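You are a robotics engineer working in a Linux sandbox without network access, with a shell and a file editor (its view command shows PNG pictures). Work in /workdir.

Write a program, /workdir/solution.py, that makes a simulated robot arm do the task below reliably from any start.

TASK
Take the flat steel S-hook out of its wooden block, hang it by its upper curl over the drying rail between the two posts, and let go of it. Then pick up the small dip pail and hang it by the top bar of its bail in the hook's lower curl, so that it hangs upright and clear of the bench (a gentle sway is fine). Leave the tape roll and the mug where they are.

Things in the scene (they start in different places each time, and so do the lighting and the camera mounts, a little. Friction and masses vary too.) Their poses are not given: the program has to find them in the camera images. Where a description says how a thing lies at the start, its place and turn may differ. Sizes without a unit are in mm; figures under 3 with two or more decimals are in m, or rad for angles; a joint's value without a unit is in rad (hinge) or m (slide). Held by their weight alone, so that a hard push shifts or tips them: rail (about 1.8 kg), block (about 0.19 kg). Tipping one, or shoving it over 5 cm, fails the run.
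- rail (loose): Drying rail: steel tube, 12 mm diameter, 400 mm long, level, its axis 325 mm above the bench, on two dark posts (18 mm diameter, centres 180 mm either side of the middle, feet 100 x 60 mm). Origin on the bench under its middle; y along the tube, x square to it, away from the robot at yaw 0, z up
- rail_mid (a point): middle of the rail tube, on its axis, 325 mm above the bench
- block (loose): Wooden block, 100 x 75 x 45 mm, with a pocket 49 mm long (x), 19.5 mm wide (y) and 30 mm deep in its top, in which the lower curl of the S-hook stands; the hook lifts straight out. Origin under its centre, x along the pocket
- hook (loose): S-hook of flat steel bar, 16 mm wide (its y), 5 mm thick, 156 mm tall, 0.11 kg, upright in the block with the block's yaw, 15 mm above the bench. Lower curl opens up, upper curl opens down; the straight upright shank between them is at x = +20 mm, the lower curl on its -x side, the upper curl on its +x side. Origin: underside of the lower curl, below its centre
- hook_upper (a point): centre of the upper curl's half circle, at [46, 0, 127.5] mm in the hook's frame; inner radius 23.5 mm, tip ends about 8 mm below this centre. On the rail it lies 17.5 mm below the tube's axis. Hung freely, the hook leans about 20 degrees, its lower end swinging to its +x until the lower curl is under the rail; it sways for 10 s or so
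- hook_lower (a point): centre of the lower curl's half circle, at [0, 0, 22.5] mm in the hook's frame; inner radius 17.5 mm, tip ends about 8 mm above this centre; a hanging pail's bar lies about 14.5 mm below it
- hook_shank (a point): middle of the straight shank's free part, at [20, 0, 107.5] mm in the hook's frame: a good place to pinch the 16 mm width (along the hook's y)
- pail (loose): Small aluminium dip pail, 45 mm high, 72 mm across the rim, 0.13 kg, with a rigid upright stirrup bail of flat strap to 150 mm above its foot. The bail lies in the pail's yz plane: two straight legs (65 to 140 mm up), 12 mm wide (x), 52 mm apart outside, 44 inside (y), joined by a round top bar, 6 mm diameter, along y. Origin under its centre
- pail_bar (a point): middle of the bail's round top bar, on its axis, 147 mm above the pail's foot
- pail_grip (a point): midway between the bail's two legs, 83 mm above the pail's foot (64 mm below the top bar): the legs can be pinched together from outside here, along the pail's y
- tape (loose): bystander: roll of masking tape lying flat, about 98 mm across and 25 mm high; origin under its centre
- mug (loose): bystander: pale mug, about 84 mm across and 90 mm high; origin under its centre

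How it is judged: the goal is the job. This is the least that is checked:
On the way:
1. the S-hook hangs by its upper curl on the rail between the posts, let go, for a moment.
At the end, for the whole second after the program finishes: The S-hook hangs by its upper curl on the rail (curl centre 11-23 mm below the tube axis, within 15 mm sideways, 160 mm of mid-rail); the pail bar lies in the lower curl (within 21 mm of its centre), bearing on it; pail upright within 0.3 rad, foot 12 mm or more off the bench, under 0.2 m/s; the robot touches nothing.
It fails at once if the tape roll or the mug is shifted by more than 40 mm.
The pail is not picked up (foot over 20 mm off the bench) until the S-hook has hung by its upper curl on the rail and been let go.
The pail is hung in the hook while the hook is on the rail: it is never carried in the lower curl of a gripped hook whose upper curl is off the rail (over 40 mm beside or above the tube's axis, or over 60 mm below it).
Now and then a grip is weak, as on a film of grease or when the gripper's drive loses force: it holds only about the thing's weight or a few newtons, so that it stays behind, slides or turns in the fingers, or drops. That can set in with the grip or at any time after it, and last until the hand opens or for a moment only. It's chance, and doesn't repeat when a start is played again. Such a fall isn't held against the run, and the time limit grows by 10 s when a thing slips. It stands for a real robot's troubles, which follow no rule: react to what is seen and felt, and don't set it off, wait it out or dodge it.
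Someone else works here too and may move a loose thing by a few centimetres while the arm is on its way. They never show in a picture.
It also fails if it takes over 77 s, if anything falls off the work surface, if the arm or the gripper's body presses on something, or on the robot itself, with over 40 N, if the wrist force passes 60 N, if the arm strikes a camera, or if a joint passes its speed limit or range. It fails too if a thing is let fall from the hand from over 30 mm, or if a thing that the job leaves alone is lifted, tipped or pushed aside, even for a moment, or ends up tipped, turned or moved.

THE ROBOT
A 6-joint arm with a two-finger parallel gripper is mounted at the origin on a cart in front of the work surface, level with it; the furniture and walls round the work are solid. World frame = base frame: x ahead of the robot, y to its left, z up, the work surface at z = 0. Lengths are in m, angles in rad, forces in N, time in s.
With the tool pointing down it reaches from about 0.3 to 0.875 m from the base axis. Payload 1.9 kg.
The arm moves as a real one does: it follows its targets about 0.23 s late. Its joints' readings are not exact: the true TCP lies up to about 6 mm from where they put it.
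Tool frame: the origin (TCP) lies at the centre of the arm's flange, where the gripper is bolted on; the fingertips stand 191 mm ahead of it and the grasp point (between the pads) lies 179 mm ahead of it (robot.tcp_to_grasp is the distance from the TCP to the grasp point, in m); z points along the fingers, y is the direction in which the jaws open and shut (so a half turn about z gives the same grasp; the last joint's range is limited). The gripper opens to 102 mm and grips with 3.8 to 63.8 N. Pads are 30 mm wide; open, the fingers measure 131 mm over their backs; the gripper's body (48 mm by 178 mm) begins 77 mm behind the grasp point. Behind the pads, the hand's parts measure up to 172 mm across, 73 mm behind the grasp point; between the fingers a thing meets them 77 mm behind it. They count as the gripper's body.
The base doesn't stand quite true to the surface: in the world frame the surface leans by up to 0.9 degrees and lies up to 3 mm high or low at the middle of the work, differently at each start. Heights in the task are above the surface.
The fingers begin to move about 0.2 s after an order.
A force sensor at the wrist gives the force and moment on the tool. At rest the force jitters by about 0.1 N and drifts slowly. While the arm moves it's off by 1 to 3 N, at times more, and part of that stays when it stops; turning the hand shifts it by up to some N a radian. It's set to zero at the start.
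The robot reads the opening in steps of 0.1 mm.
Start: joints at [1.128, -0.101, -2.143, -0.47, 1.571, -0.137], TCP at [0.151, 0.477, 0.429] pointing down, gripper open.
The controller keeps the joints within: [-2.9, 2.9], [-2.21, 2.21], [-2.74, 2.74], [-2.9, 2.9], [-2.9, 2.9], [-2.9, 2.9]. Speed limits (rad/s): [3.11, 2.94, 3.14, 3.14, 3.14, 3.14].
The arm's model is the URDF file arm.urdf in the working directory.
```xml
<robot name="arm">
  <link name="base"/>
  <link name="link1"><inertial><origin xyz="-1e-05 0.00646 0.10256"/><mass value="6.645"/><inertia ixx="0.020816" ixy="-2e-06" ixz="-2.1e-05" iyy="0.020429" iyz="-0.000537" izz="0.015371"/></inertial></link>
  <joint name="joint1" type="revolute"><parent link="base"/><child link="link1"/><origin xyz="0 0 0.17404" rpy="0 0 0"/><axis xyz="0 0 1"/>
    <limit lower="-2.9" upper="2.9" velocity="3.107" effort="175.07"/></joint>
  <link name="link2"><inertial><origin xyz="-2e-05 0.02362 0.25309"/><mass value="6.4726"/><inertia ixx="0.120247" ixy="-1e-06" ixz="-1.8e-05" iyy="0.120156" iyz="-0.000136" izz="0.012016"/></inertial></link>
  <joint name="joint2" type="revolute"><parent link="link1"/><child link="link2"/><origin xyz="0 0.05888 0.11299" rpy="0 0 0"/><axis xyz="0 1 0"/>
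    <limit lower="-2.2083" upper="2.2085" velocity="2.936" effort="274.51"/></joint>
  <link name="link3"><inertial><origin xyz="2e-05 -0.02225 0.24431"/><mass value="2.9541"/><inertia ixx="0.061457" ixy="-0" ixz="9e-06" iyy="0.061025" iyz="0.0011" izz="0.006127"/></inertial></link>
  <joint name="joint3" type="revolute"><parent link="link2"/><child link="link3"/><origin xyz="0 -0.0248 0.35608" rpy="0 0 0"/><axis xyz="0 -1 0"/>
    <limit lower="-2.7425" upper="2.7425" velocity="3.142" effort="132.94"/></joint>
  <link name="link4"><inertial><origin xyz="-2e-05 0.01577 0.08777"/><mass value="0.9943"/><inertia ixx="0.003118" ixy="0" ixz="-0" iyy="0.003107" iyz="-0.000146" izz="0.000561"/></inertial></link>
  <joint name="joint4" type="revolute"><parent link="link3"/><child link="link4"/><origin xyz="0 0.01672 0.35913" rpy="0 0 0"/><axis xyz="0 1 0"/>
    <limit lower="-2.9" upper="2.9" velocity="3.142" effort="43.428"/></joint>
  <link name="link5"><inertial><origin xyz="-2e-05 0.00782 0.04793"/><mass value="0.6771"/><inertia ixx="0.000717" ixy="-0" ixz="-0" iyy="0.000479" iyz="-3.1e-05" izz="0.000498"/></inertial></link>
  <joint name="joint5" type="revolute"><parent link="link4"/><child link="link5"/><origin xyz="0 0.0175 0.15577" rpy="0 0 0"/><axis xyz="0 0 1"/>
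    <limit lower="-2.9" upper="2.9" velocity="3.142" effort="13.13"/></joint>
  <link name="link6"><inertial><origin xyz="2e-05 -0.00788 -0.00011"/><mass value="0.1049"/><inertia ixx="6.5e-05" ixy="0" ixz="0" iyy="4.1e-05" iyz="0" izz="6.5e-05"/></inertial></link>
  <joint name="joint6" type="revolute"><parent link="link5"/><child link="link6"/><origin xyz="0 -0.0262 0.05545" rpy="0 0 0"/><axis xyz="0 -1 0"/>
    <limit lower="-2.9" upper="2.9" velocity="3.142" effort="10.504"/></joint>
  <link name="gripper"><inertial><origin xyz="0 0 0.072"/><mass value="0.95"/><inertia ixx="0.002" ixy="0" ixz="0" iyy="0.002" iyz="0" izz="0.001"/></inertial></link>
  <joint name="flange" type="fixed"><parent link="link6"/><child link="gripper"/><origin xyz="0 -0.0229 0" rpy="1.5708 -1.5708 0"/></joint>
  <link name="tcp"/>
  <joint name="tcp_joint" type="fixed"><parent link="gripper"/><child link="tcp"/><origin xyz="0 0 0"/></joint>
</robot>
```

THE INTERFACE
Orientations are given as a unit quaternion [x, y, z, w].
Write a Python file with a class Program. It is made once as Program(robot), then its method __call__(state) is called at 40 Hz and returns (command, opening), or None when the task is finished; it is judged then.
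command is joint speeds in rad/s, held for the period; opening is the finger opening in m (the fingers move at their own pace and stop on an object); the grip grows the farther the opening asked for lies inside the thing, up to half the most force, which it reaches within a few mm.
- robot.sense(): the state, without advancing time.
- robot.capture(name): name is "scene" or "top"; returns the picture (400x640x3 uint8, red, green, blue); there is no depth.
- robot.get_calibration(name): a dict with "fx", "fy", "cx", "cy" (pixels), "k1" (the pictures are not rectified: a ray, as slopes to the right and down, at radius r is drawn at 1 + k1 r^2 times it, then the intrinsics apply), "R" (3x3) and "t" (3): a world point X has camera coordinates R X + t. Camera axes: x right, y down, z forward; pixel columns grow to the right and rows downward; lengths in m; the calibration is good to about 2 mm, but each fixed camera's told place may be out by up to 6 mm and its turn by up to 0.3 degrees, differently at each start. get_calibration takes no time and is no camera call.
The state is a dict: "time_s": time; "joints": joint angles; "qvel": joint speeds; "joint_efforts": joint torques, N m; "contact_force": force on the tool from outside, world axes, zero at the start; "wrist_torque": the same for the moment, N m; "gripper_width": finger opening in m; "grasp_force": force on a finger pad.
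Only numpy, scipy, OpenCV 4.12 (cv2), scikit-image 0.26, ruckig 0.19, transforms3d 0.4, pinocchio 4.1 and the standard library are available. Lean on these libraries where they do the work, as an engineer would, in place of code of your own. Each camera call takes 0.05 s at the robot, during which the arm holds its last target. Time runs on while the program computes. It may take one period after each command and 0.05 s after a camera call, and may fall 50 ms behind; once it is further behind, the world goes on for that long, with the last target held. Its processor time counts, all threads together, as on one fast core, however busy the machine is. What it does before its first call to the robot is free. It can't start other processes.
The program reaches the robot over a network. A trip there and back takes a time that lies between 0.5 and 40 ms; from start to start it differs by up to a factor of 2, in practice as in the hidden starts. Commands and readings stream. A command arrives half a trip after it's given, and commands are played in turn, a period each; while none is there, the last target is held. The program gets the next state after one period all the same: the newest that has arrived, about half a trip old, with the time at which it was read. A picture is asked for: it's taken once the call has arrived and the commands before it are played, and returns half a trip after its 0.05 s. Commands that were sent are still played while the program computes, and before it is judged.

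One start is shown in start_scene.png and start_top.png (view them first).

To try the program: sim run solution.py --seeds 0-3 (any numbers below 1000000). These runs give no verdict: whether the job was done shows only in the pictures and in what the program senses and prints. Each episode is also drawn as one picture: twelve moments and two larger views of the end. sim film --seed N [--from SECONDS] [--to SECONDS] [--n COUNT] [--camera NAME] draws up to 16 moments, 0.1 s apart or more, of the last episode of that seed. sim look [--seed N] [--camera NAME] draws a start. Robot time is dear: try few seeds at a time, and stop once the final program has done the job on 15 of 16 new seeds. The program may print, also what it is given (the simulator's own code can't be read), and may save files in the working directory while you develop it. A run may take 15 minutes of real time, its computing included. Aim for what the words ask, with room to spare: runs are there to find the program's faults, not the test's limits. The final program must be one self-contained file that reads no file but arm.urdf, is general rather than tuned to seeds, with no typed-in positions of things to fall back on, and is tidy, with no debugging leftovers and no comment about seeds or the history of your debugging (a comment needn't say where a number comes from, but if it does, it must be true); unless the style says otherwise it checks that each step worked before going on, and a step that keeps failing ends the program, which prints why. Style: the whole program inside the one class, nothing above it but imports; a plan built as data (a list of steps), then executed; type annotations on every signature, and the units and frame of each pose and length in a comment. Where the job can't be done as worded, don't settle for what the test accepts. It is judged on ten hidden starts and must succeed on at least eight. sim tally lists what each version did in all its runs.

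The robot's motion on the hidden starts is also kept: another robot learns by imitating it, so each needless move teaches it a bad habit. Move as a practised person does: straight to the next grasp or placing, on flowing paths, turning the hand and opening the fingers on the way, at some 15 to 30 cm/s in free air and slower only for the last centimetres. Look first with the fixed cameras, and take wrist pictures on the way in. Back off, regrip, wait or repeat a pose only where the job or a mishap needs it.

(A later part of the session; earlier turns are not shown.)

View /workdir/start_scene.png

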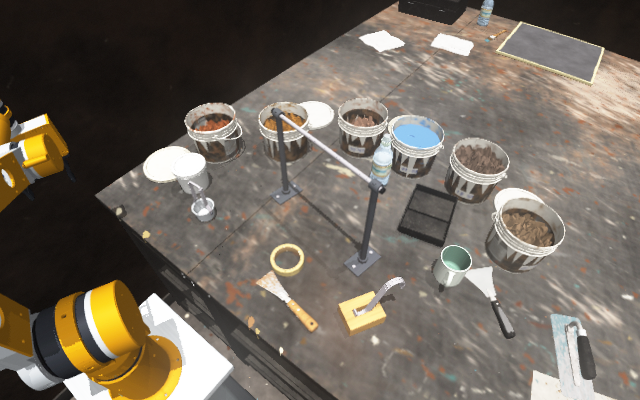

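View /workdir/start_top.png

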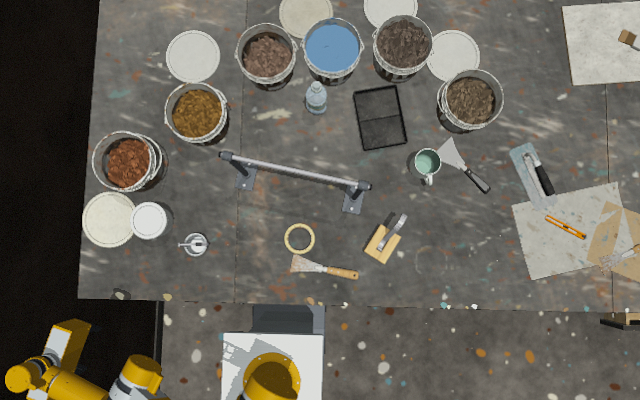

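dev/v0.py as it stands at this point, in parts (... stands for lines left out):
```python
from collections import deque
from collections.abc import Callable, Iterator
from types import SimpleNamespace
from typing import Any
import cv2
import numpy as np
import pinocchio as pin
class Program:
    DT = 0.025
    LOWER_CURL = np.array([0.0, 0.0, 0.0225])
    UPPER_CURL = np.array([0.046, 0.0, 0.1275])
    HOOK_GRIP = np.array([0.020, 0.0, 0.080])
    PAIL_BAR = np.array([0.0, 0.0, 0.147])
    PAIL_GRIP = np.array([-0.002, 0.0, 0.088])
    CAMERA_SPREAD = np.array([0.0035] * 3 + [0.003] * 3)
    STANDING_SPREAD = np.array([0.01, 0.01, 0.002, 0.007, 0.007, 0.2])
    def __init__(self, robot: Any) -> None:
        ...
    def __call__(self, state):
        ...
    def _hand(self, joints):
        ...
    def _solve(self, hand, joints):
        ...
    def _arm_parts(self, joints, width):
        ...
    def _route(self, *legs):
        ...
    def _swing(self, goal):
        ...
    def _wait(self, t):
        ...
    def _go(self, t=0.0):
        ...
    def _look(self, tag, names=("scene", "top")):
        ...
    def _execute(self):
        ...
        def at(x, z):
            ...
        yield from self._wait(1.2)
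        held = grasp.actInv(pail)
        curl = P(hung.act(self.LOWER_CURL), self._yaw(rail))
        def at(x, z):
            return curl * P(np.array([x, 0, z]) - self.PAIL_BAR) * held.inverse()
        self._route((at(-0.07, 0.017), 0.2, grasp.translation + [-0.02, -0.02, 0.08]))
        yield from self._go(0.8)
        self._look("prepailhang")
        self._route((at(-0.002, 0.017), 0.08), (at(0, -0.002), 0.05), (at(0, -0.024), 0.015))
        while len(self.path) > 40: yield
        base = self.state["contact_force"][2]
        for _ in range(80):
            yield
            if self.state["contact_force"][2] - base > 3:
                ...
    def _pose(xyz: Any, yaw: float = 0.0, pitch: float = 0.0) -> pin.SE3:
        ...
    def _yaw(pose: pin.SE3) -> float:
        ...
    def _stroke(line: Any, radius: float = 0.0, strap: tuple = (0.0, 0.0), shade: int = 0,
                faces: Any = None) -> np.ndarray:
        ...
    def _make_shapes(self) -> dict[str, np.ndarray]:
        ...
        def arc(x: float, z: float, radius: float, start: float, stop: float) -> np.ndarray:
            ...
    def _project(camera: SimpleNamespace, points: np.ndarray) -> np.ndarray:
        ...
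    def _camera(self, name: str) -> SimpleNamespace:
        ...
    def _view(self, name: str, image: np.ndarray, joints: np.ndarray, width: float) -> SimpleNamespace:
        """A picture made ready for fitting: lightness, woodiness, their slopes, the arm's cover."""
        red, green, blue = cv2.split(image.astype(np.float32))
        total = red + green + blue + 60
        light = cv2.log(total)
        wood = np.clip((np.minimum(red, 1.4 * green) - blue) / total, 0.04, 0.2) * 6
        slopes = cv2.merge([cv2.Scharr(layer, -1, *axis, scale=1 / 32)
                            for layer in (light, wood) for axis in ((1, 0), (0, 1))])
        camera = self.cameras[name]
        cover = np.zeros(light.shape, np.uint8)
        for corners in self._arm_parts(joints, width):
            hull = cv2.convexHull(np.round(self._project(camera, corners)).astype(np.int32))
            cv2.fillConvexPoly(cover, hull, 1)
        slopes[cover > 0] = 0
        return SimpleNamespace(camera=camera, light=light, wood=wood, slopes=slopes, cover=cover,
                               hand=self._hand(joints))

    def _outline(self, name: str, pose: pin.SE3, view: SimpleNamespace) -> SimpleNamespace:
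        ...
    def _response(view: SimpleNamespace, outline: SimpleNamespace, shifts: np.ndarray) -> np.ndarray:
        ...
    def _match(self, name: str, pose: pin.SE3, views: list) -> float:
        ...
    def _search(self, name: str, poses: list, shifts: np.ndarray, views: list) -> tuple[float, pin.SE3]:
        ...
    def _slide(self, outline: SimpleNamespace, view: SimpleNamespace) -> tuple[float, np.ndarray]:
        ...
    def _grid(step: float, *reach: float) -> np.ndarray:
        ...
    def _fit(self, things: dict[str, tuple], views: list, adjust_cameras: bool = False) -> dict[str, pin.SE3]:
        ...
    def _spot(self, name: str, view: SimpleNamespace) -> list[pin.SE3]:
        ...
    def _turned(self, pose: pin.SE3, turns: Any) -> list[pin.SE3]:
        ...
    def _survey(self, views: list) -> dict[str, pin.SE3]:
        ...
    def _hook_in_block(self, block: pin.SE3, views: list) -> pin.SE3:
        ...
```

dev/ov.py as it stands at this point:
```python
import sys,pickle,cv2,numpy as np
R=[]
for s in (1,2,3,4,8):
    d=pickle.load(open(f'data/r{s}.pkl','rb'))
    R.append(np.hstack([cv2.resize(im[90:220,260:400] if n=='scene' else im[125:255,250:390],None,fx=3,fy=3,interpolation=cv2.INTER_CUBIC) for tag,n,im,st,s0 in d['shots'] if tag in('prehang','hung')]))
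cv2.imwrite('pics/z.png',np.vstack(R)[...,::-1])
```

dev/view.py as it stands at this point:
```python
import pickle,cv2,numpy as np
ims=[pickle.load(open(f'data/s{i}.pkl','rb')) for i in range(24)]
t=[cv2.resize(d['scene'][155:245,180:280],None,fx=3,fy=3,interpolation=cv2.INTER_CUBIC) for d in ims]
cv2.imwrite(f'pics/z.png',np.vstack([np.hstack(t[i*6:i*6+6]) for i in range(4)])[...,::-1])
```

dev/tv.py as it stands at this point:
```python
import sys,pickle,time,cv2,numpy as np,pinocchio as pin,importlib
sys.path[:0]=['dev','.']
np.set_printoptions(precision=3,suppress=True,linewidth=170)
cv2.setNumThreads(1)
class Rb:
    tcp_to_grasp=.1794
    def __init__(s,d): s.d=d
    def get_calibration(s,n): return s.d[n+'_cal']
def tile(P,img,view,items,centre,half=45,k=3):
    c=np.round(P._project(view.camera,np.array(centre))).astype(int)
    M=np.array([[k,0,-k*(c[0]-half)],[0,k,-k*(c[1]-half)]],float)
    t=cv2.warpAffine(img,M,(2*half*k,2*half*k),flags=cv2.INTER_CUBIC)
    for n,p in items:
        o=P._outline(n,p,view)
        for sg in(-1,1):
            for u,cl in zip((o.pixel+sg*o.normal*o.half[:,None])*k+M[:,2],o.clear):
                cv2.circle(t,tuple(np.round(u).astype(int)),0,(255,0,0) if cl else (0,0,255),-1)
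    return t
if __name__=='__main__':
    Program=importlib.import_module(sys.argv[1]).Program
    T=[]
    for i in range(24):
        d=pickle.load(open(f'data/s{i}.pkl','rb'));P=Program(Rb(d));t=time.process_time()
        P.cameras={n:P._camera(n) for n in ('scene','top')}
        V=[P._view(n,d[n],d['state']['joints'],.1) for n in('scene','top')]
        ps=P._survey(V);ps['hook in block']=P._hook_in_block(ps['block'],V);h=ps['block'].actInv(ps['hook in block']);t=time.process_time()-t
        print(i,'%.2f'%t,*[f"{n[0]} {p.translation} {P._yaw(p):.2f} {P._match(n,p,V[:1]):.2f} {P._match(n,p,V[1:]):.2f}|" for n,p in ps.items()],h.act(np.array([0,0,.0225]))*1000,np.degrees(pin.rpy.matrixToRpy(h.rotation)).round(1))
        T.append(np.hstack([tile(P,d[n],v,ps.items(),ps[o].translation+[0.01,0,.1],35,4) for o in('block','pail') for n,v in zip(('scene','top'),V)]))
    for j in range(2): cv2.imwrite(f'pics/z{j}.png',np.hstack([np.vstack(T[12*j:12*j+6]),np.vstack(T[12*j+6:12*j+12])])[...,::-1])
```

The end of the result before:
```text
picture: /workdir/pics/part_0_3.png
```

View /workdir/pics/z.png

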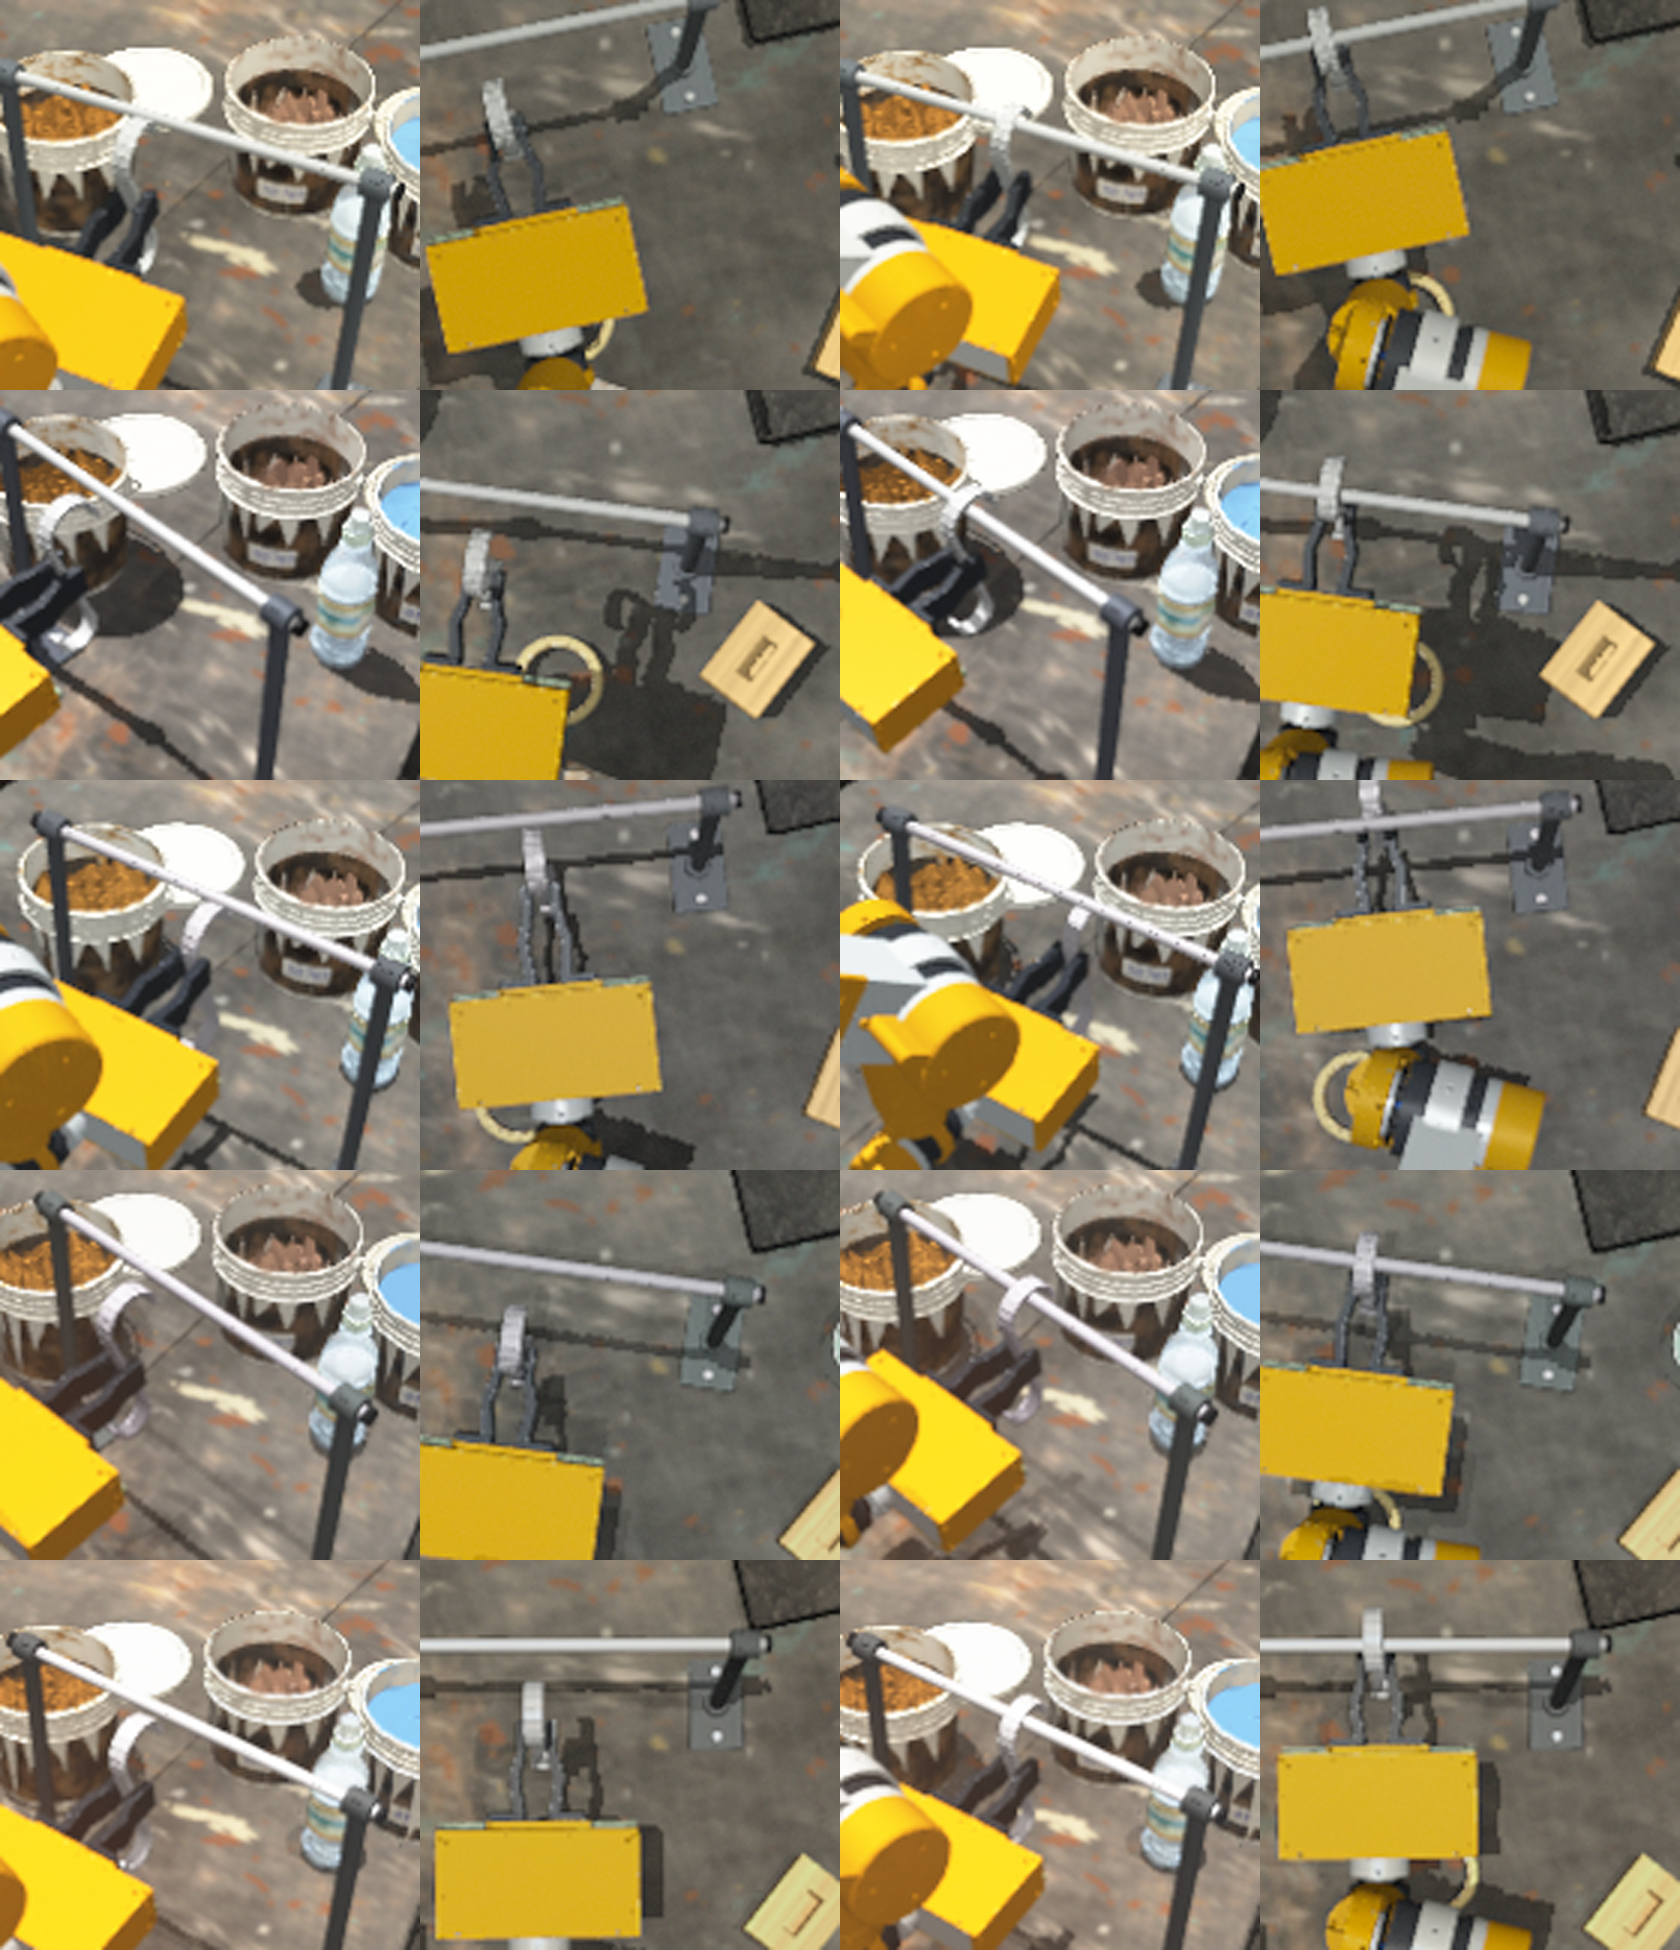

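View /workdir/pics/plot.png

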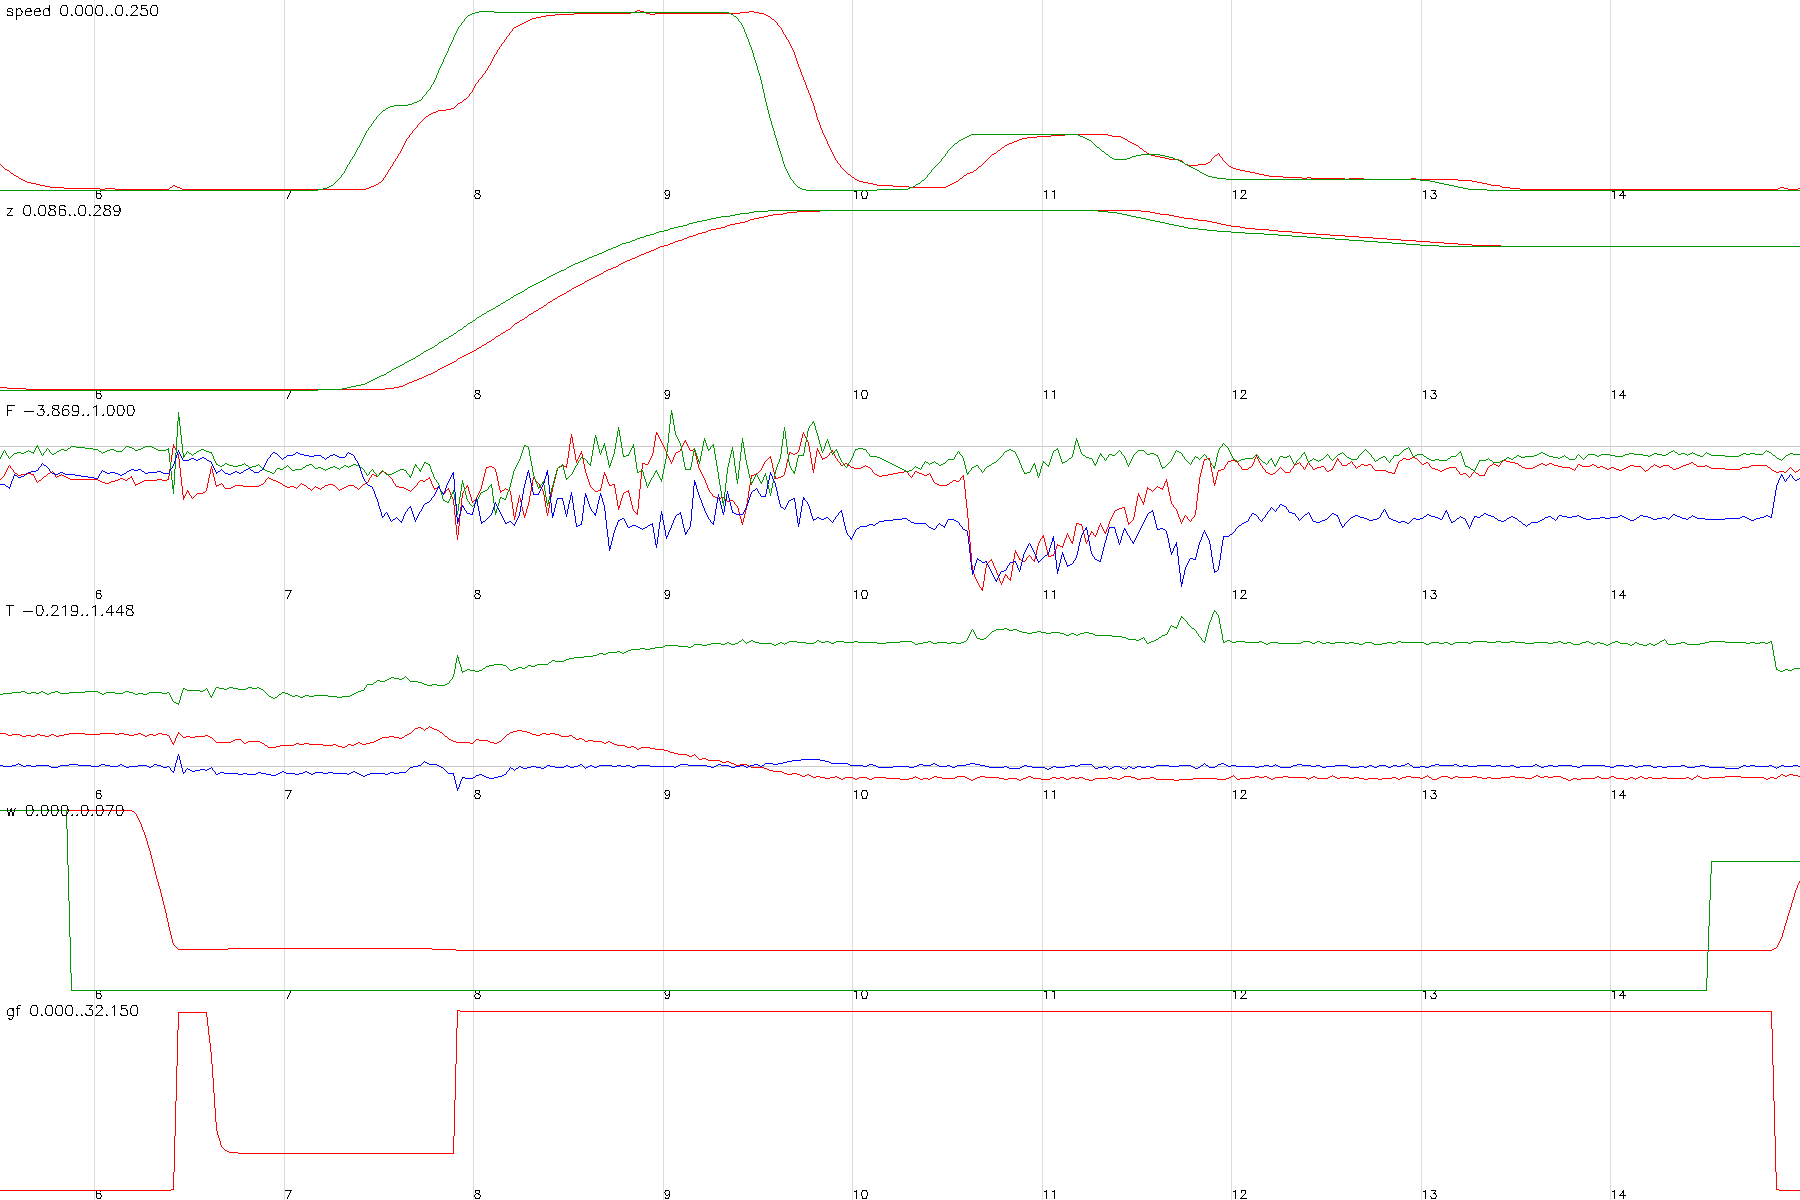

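```bash
cd /workdir; cat > dev/an.py <<'E'
import sys;sys.path[:0]=['dev']
from tv import *
src=open('dev/v0.py').read().replace("0.04, 0.2) * 6","-0.04, 0.2) * 6")+'\n'+open('dev/p_parts.py').read();G={};exec(src,G)
Rb.sense=lambda s:s.d['log'][0]
for s,t in((2,19.9),(3,9.5),(8,20.2)):
    d=pickle.load(open(f'data/r{s}.pkl','rb'));P=G['Program'](Rb(d))
    l=min(d['log'],key=lambda l:abs(l['time_s']-t));print(s,d['poses']['rail'].actInv(P._hand(l['joints']).translation))
T=[]
for s in range(9):
    d=pickle.load(open(f'data/r{s}.pkl','rb'));P=G['Program'](Rb(d));P.cameras=d['cams'];p=P._pose
    V={}
    for tag,n,im,st,s0 in d['shots']:V.setdefault(tag,[]).append(P._view(n,im,st['joints'],st['gripper_width']));V[tag][-1].im=im
    hook=P._hook_in_block(d['poses']['block'],V['first']);held=V['athook'][0].hand.actInv(hook)
    v=V['prehang'];h0=v[0].hand*held;g=p(P.HOOK_GRIP);t=time.process_time()
    sh=P._grid(.004,.012,.008,.02)@h0.rotation.T
    sc,h=P._search('hook',[h0*g*p([0,0,0],0,a)*g.inverse() for a in np.arange(-.6,.9,.1)],sh,v);t=time.process_time()-t
    h=P._fit({'hook':(h,P.HOOK_GRIP,np.array([.004,.004,.004,.015,.1,.015]))},v)['hook']
    e=(h0*g).actInv(h*g);print(s,'hook %.3f %.2f %.2f'%(t,sc,P._match('hook',h,v)),e.translation*1e3,np.degrees(pin.rpy.matrixToRpy(e.rotation)).round(1),end=' | ')
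    row=[tile(P,x.im,x,[('hook',h)],h.act(P.HOOK_GRIP),36,3) for x in v]
    v=V['prepail'];rail=d['poses']['rail'];u=p(P.UPPER_CURL)
    sc,h=P._search('hook',[rail*p([0,0,.3075],0,a)*u.inverse() for a in np.arange(-.6,-.2,.05)],P._grid(.003,.003,.03,0)@rail.rotation.T,v)
    h=P._fit({'hook':(h,P.UPPER_CURL,np.array([.003,.004,.002,.02,.1,.05]))},v)['hook']
    e=rail.actInv(h*u);print('hung %.2f'%P._match('hook',h,v),e.translation*1e3,np.degrees(pin.rpy.matrixToRpy(e.rotation)).round(1),end=' | ')
    row+=[tile(P,x.im,x,[('hook',h)],h.act(P.HOOK_GRIP),36,3) for x in v]
    held=V['atpail'][0].hand.actInv(d['poses']['pail']);v=V['prepailhang'];h0=v[0].hand*held;g=p(P.PAIL_GRIP)
    sc,h=P._search('pail',[h0*g*p([0,0,0],0,a)*g.inverse() for a in np.arange(-.3,.31,.1)],sh,v)
    h=P._fit({'pail':(h,P.PAIL_GRIP,np.array([.004,.004,.004,.015,.1,.015]))},v)['pail']
    e=(h0*g).actInv(h*g);print('pail %.2f'%(P._match('pail',h,v)),e.translation*1e3,np.degrees(pin.rpy.matrixToRpy(e.rotation)).round(1))
    row+=[tile(P,x.im,x,[('pail',h)],h.act(P.HOOK_GRIP),36,3) for x in v]
    T.append(np.hstack(row))
cv2.imwrite('pics/z.png',np.vstack(T)[...,::-1])
E
sed -i 's/cv2.circle(t,tuple(np.round(u).astype(int)),0,/cv2.circle(t,tuple(np.round(u).astype(int)),1,/' dev/tv.py; python dev/an.py
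```

View /workdir/pics/z.png

```text
2 [-0.123  0.058  0.159]
3 [-0.123 -0.054  0.279]
8 [-0.117  0.034  0.162]
0 hook 0.022 0.42 0.44 [-0.549  5.206 -4.557] [ 0.3 -1.5 -0.1] | hung 0.46 [  2.751   5.543 306.288] [  1.1 -25.7  -0.5] | pail 0.35 [6.892 3.849 3.173] [0.1 9.4 0. ]
1 hook 0.021 0.29 0.37 [-12.709   8.998  18.181] [-0.3 24.9  0.1] | hung 0.45 [  2.417  11.401 307.135] [ -0.1 -22.5   0.4] | pail 0.34 [ 8.401  9.049 -9.611] [ 0.1  9.3 -0. ]
2 hook 0.022 0.41 0.47 [12.468  3.88  -0.953] [-0.8 11.3  0.2] | hung 0.59 [  0.94    8.179 308.074] [  0.6 -23.3  -0.1] | pail 0.46 [-3.254  8.736 -0.473] [-0.   1.   0.1]
3 hook 0.020 0.36 0.42 [11.144  7.63  16.29 ] [  0.3 -34.3  -0.2] | hung 0.27 [  2.902 -21.713 307.232] [ -0.5 -28.7   0.3] | pail 0.24 [6.744 3.843 3.359] [-0.   6.7  0. ]
4 hook 0.021 0.36 0.39 [3.904 1.115 6.086] [-0.4  0.1  0.2] | hung 0.48 [  0.897   4.062 307.322] [ -0.5 -23.9   0.2] | pail 0.43 [5.349 4.495 4.784] [-0.1 11.   0.1]
5 hook 0.022 0.35 0.34 [13.835  0.338  2.957] [-0.6  1.3  0.2] | hung 0.52 [  3.037   4.55  307.927] [  0.5 -20.9  -1.3] | pail 0.38 [6.386 0.555 6.885] [0.  9.8 0.1]
6 hook 0.023 0.31 0.35 [ 4.164  4.928 -5.154] [-0.4 10.1  0.1] | hung 0.45 [  1.18    8.12  306.698] [ -0.  -24.3   0.1] | pail 0.35 [5.722 5.61  5.867] [-0.  10.4  0. ]
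7 hook 0.023 0.38 0.37 [  6.964   3.431 -15.178] [ 0.1 13.2 -0.1] | hung 0.49 [ -0.004   3.779 307.408] [  0.2 -22.5  -0.5] | pail 0.35 [11.31   3.589  1.481] [-0.  12.9  0. ]
8 hook 0.022 0.36 0.46 [ 13.203   8.116 -18.214] [  1.4 -11.9  -0.7] | hung 0.47 [ -0.671   4.752 307.163] [  0.7 -26.   -0.6] | pail 0.39 [5.888 3.286 6.154] [-0.   9.4  0.1]
```

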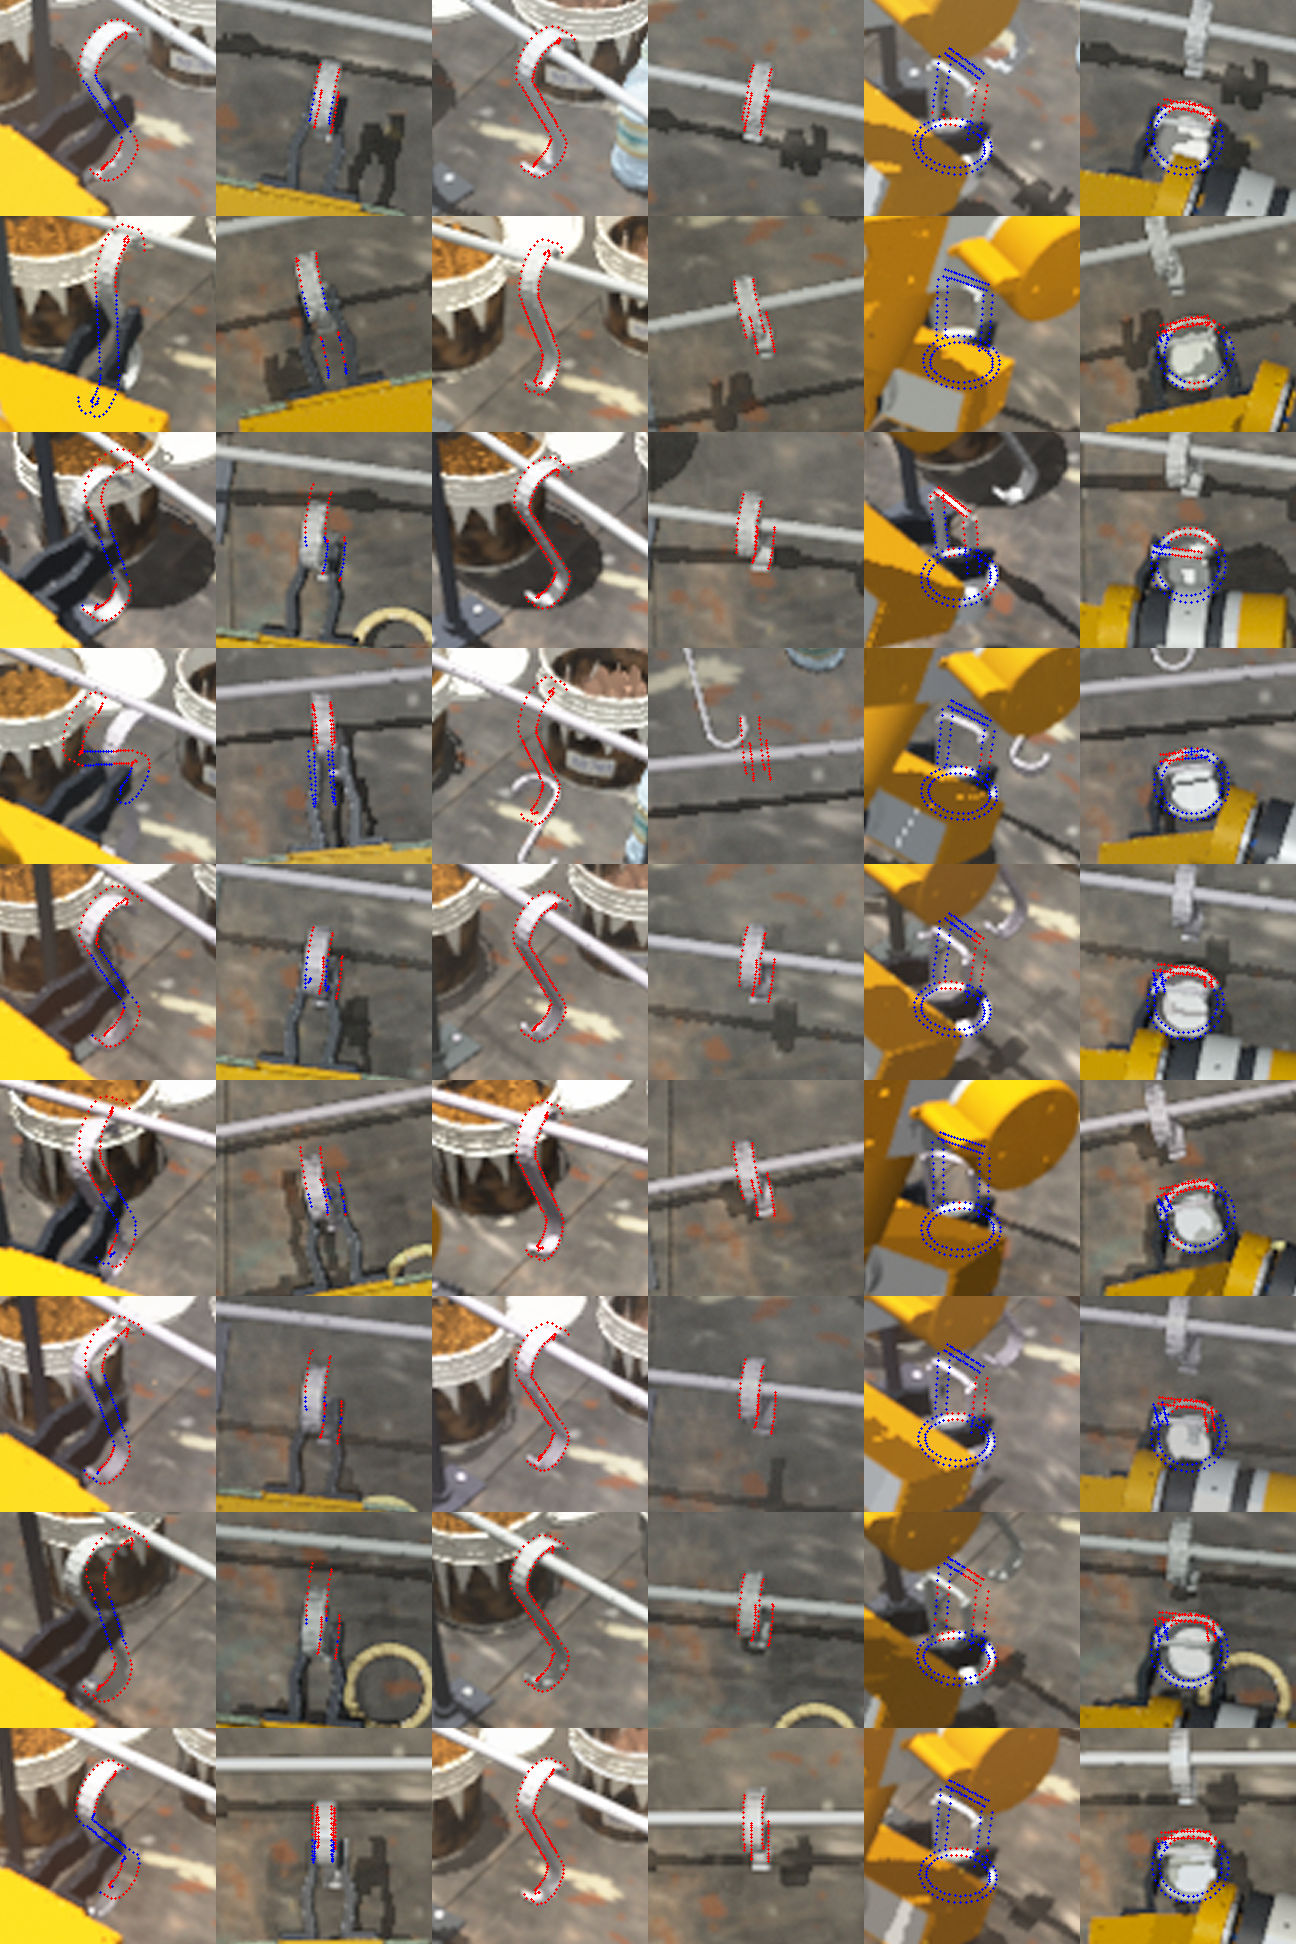

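```bash
cd /workdir; cat > dev/ov.py <<'E'
import sys;sys.path[:0]=['dev']
from tv import *
src=open('dev/v0.py').read()+'\n'+open('dev/p_parts.py').read();G={};exec(src,G)
Rb.sense=lambda s:s.d['log'][0]
R=[]
for s in (0,4,7):
  d=pickle.load(open(f'data/r{s}.pkl','rb'));P=G['Program'](Rb(d));P.cameras=d['cams'];T=[]
  for tag,n,im,st,s0 in d['shots']:
    if (tag,n) in(('prehook','scene'),('prehang','scene'),('prehang','top'),('prepail','scene')):
        h=P._hand(st['joints']);c=np.stack(np.meshgrid((-.024,.024),(-.089,.089),(-.16,-.077)),-1).reshape(-1,3)@h.rotation.T+h.translation
        u=P._project(P.cameras[n],c);o=np.round(u.mean(0)-50).astype(int)
        t=cv2.resize(im[o[1]:o[1]+100,o[0]:o[0]+100],None,fx=5,fy=5,interpolation=cv2.INTER_CUBIC)
        for k in (u-o)*5+2:cv2.circle(t,tuple(k.astype(int)),3,(0,255,255),-1)
        T.append(t)
  R.append(np.hstack(T))
  f=d['shots'][0][2].astype(float)+1;print([round(np.median((x[2]+1.)/f),3) for x in d['shots'] if x[1]=='scene'])
cv2.imwrite('pics/z.png',np.vstack(R)[...,::-1])
E
python dev/ov.py
```

View /workdir/pics/z.png

```text
[np.float64(1.0), np.float64(1.0), np.float64(1.036), np.float64(1.008), np.float64(1.053), np.float64(1.033), np.float64(1.008), np.float64(1.021), np.float64(1.014), np.float64(1.007), np.float64(1.014)]
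[np.float64(1.0), np.float64(1.026), np.float64(1.0), np.float64(1.0), np.float64(1.03), np.float64(1.063), np.float64(1.043), np.float64(1.043), np.float64(1.033), np.float64(1.031), np.float64(1.03)]
[np.float64(1.0), np.float64(1.007), np.float64(1.032), np.float64(1.03), np.float64(1.028), np.float64(1.07), np.float64(1.009), np.float64(1.022), np.float64(1.026), np.float64(1.009), np.float64(1.03)]
```

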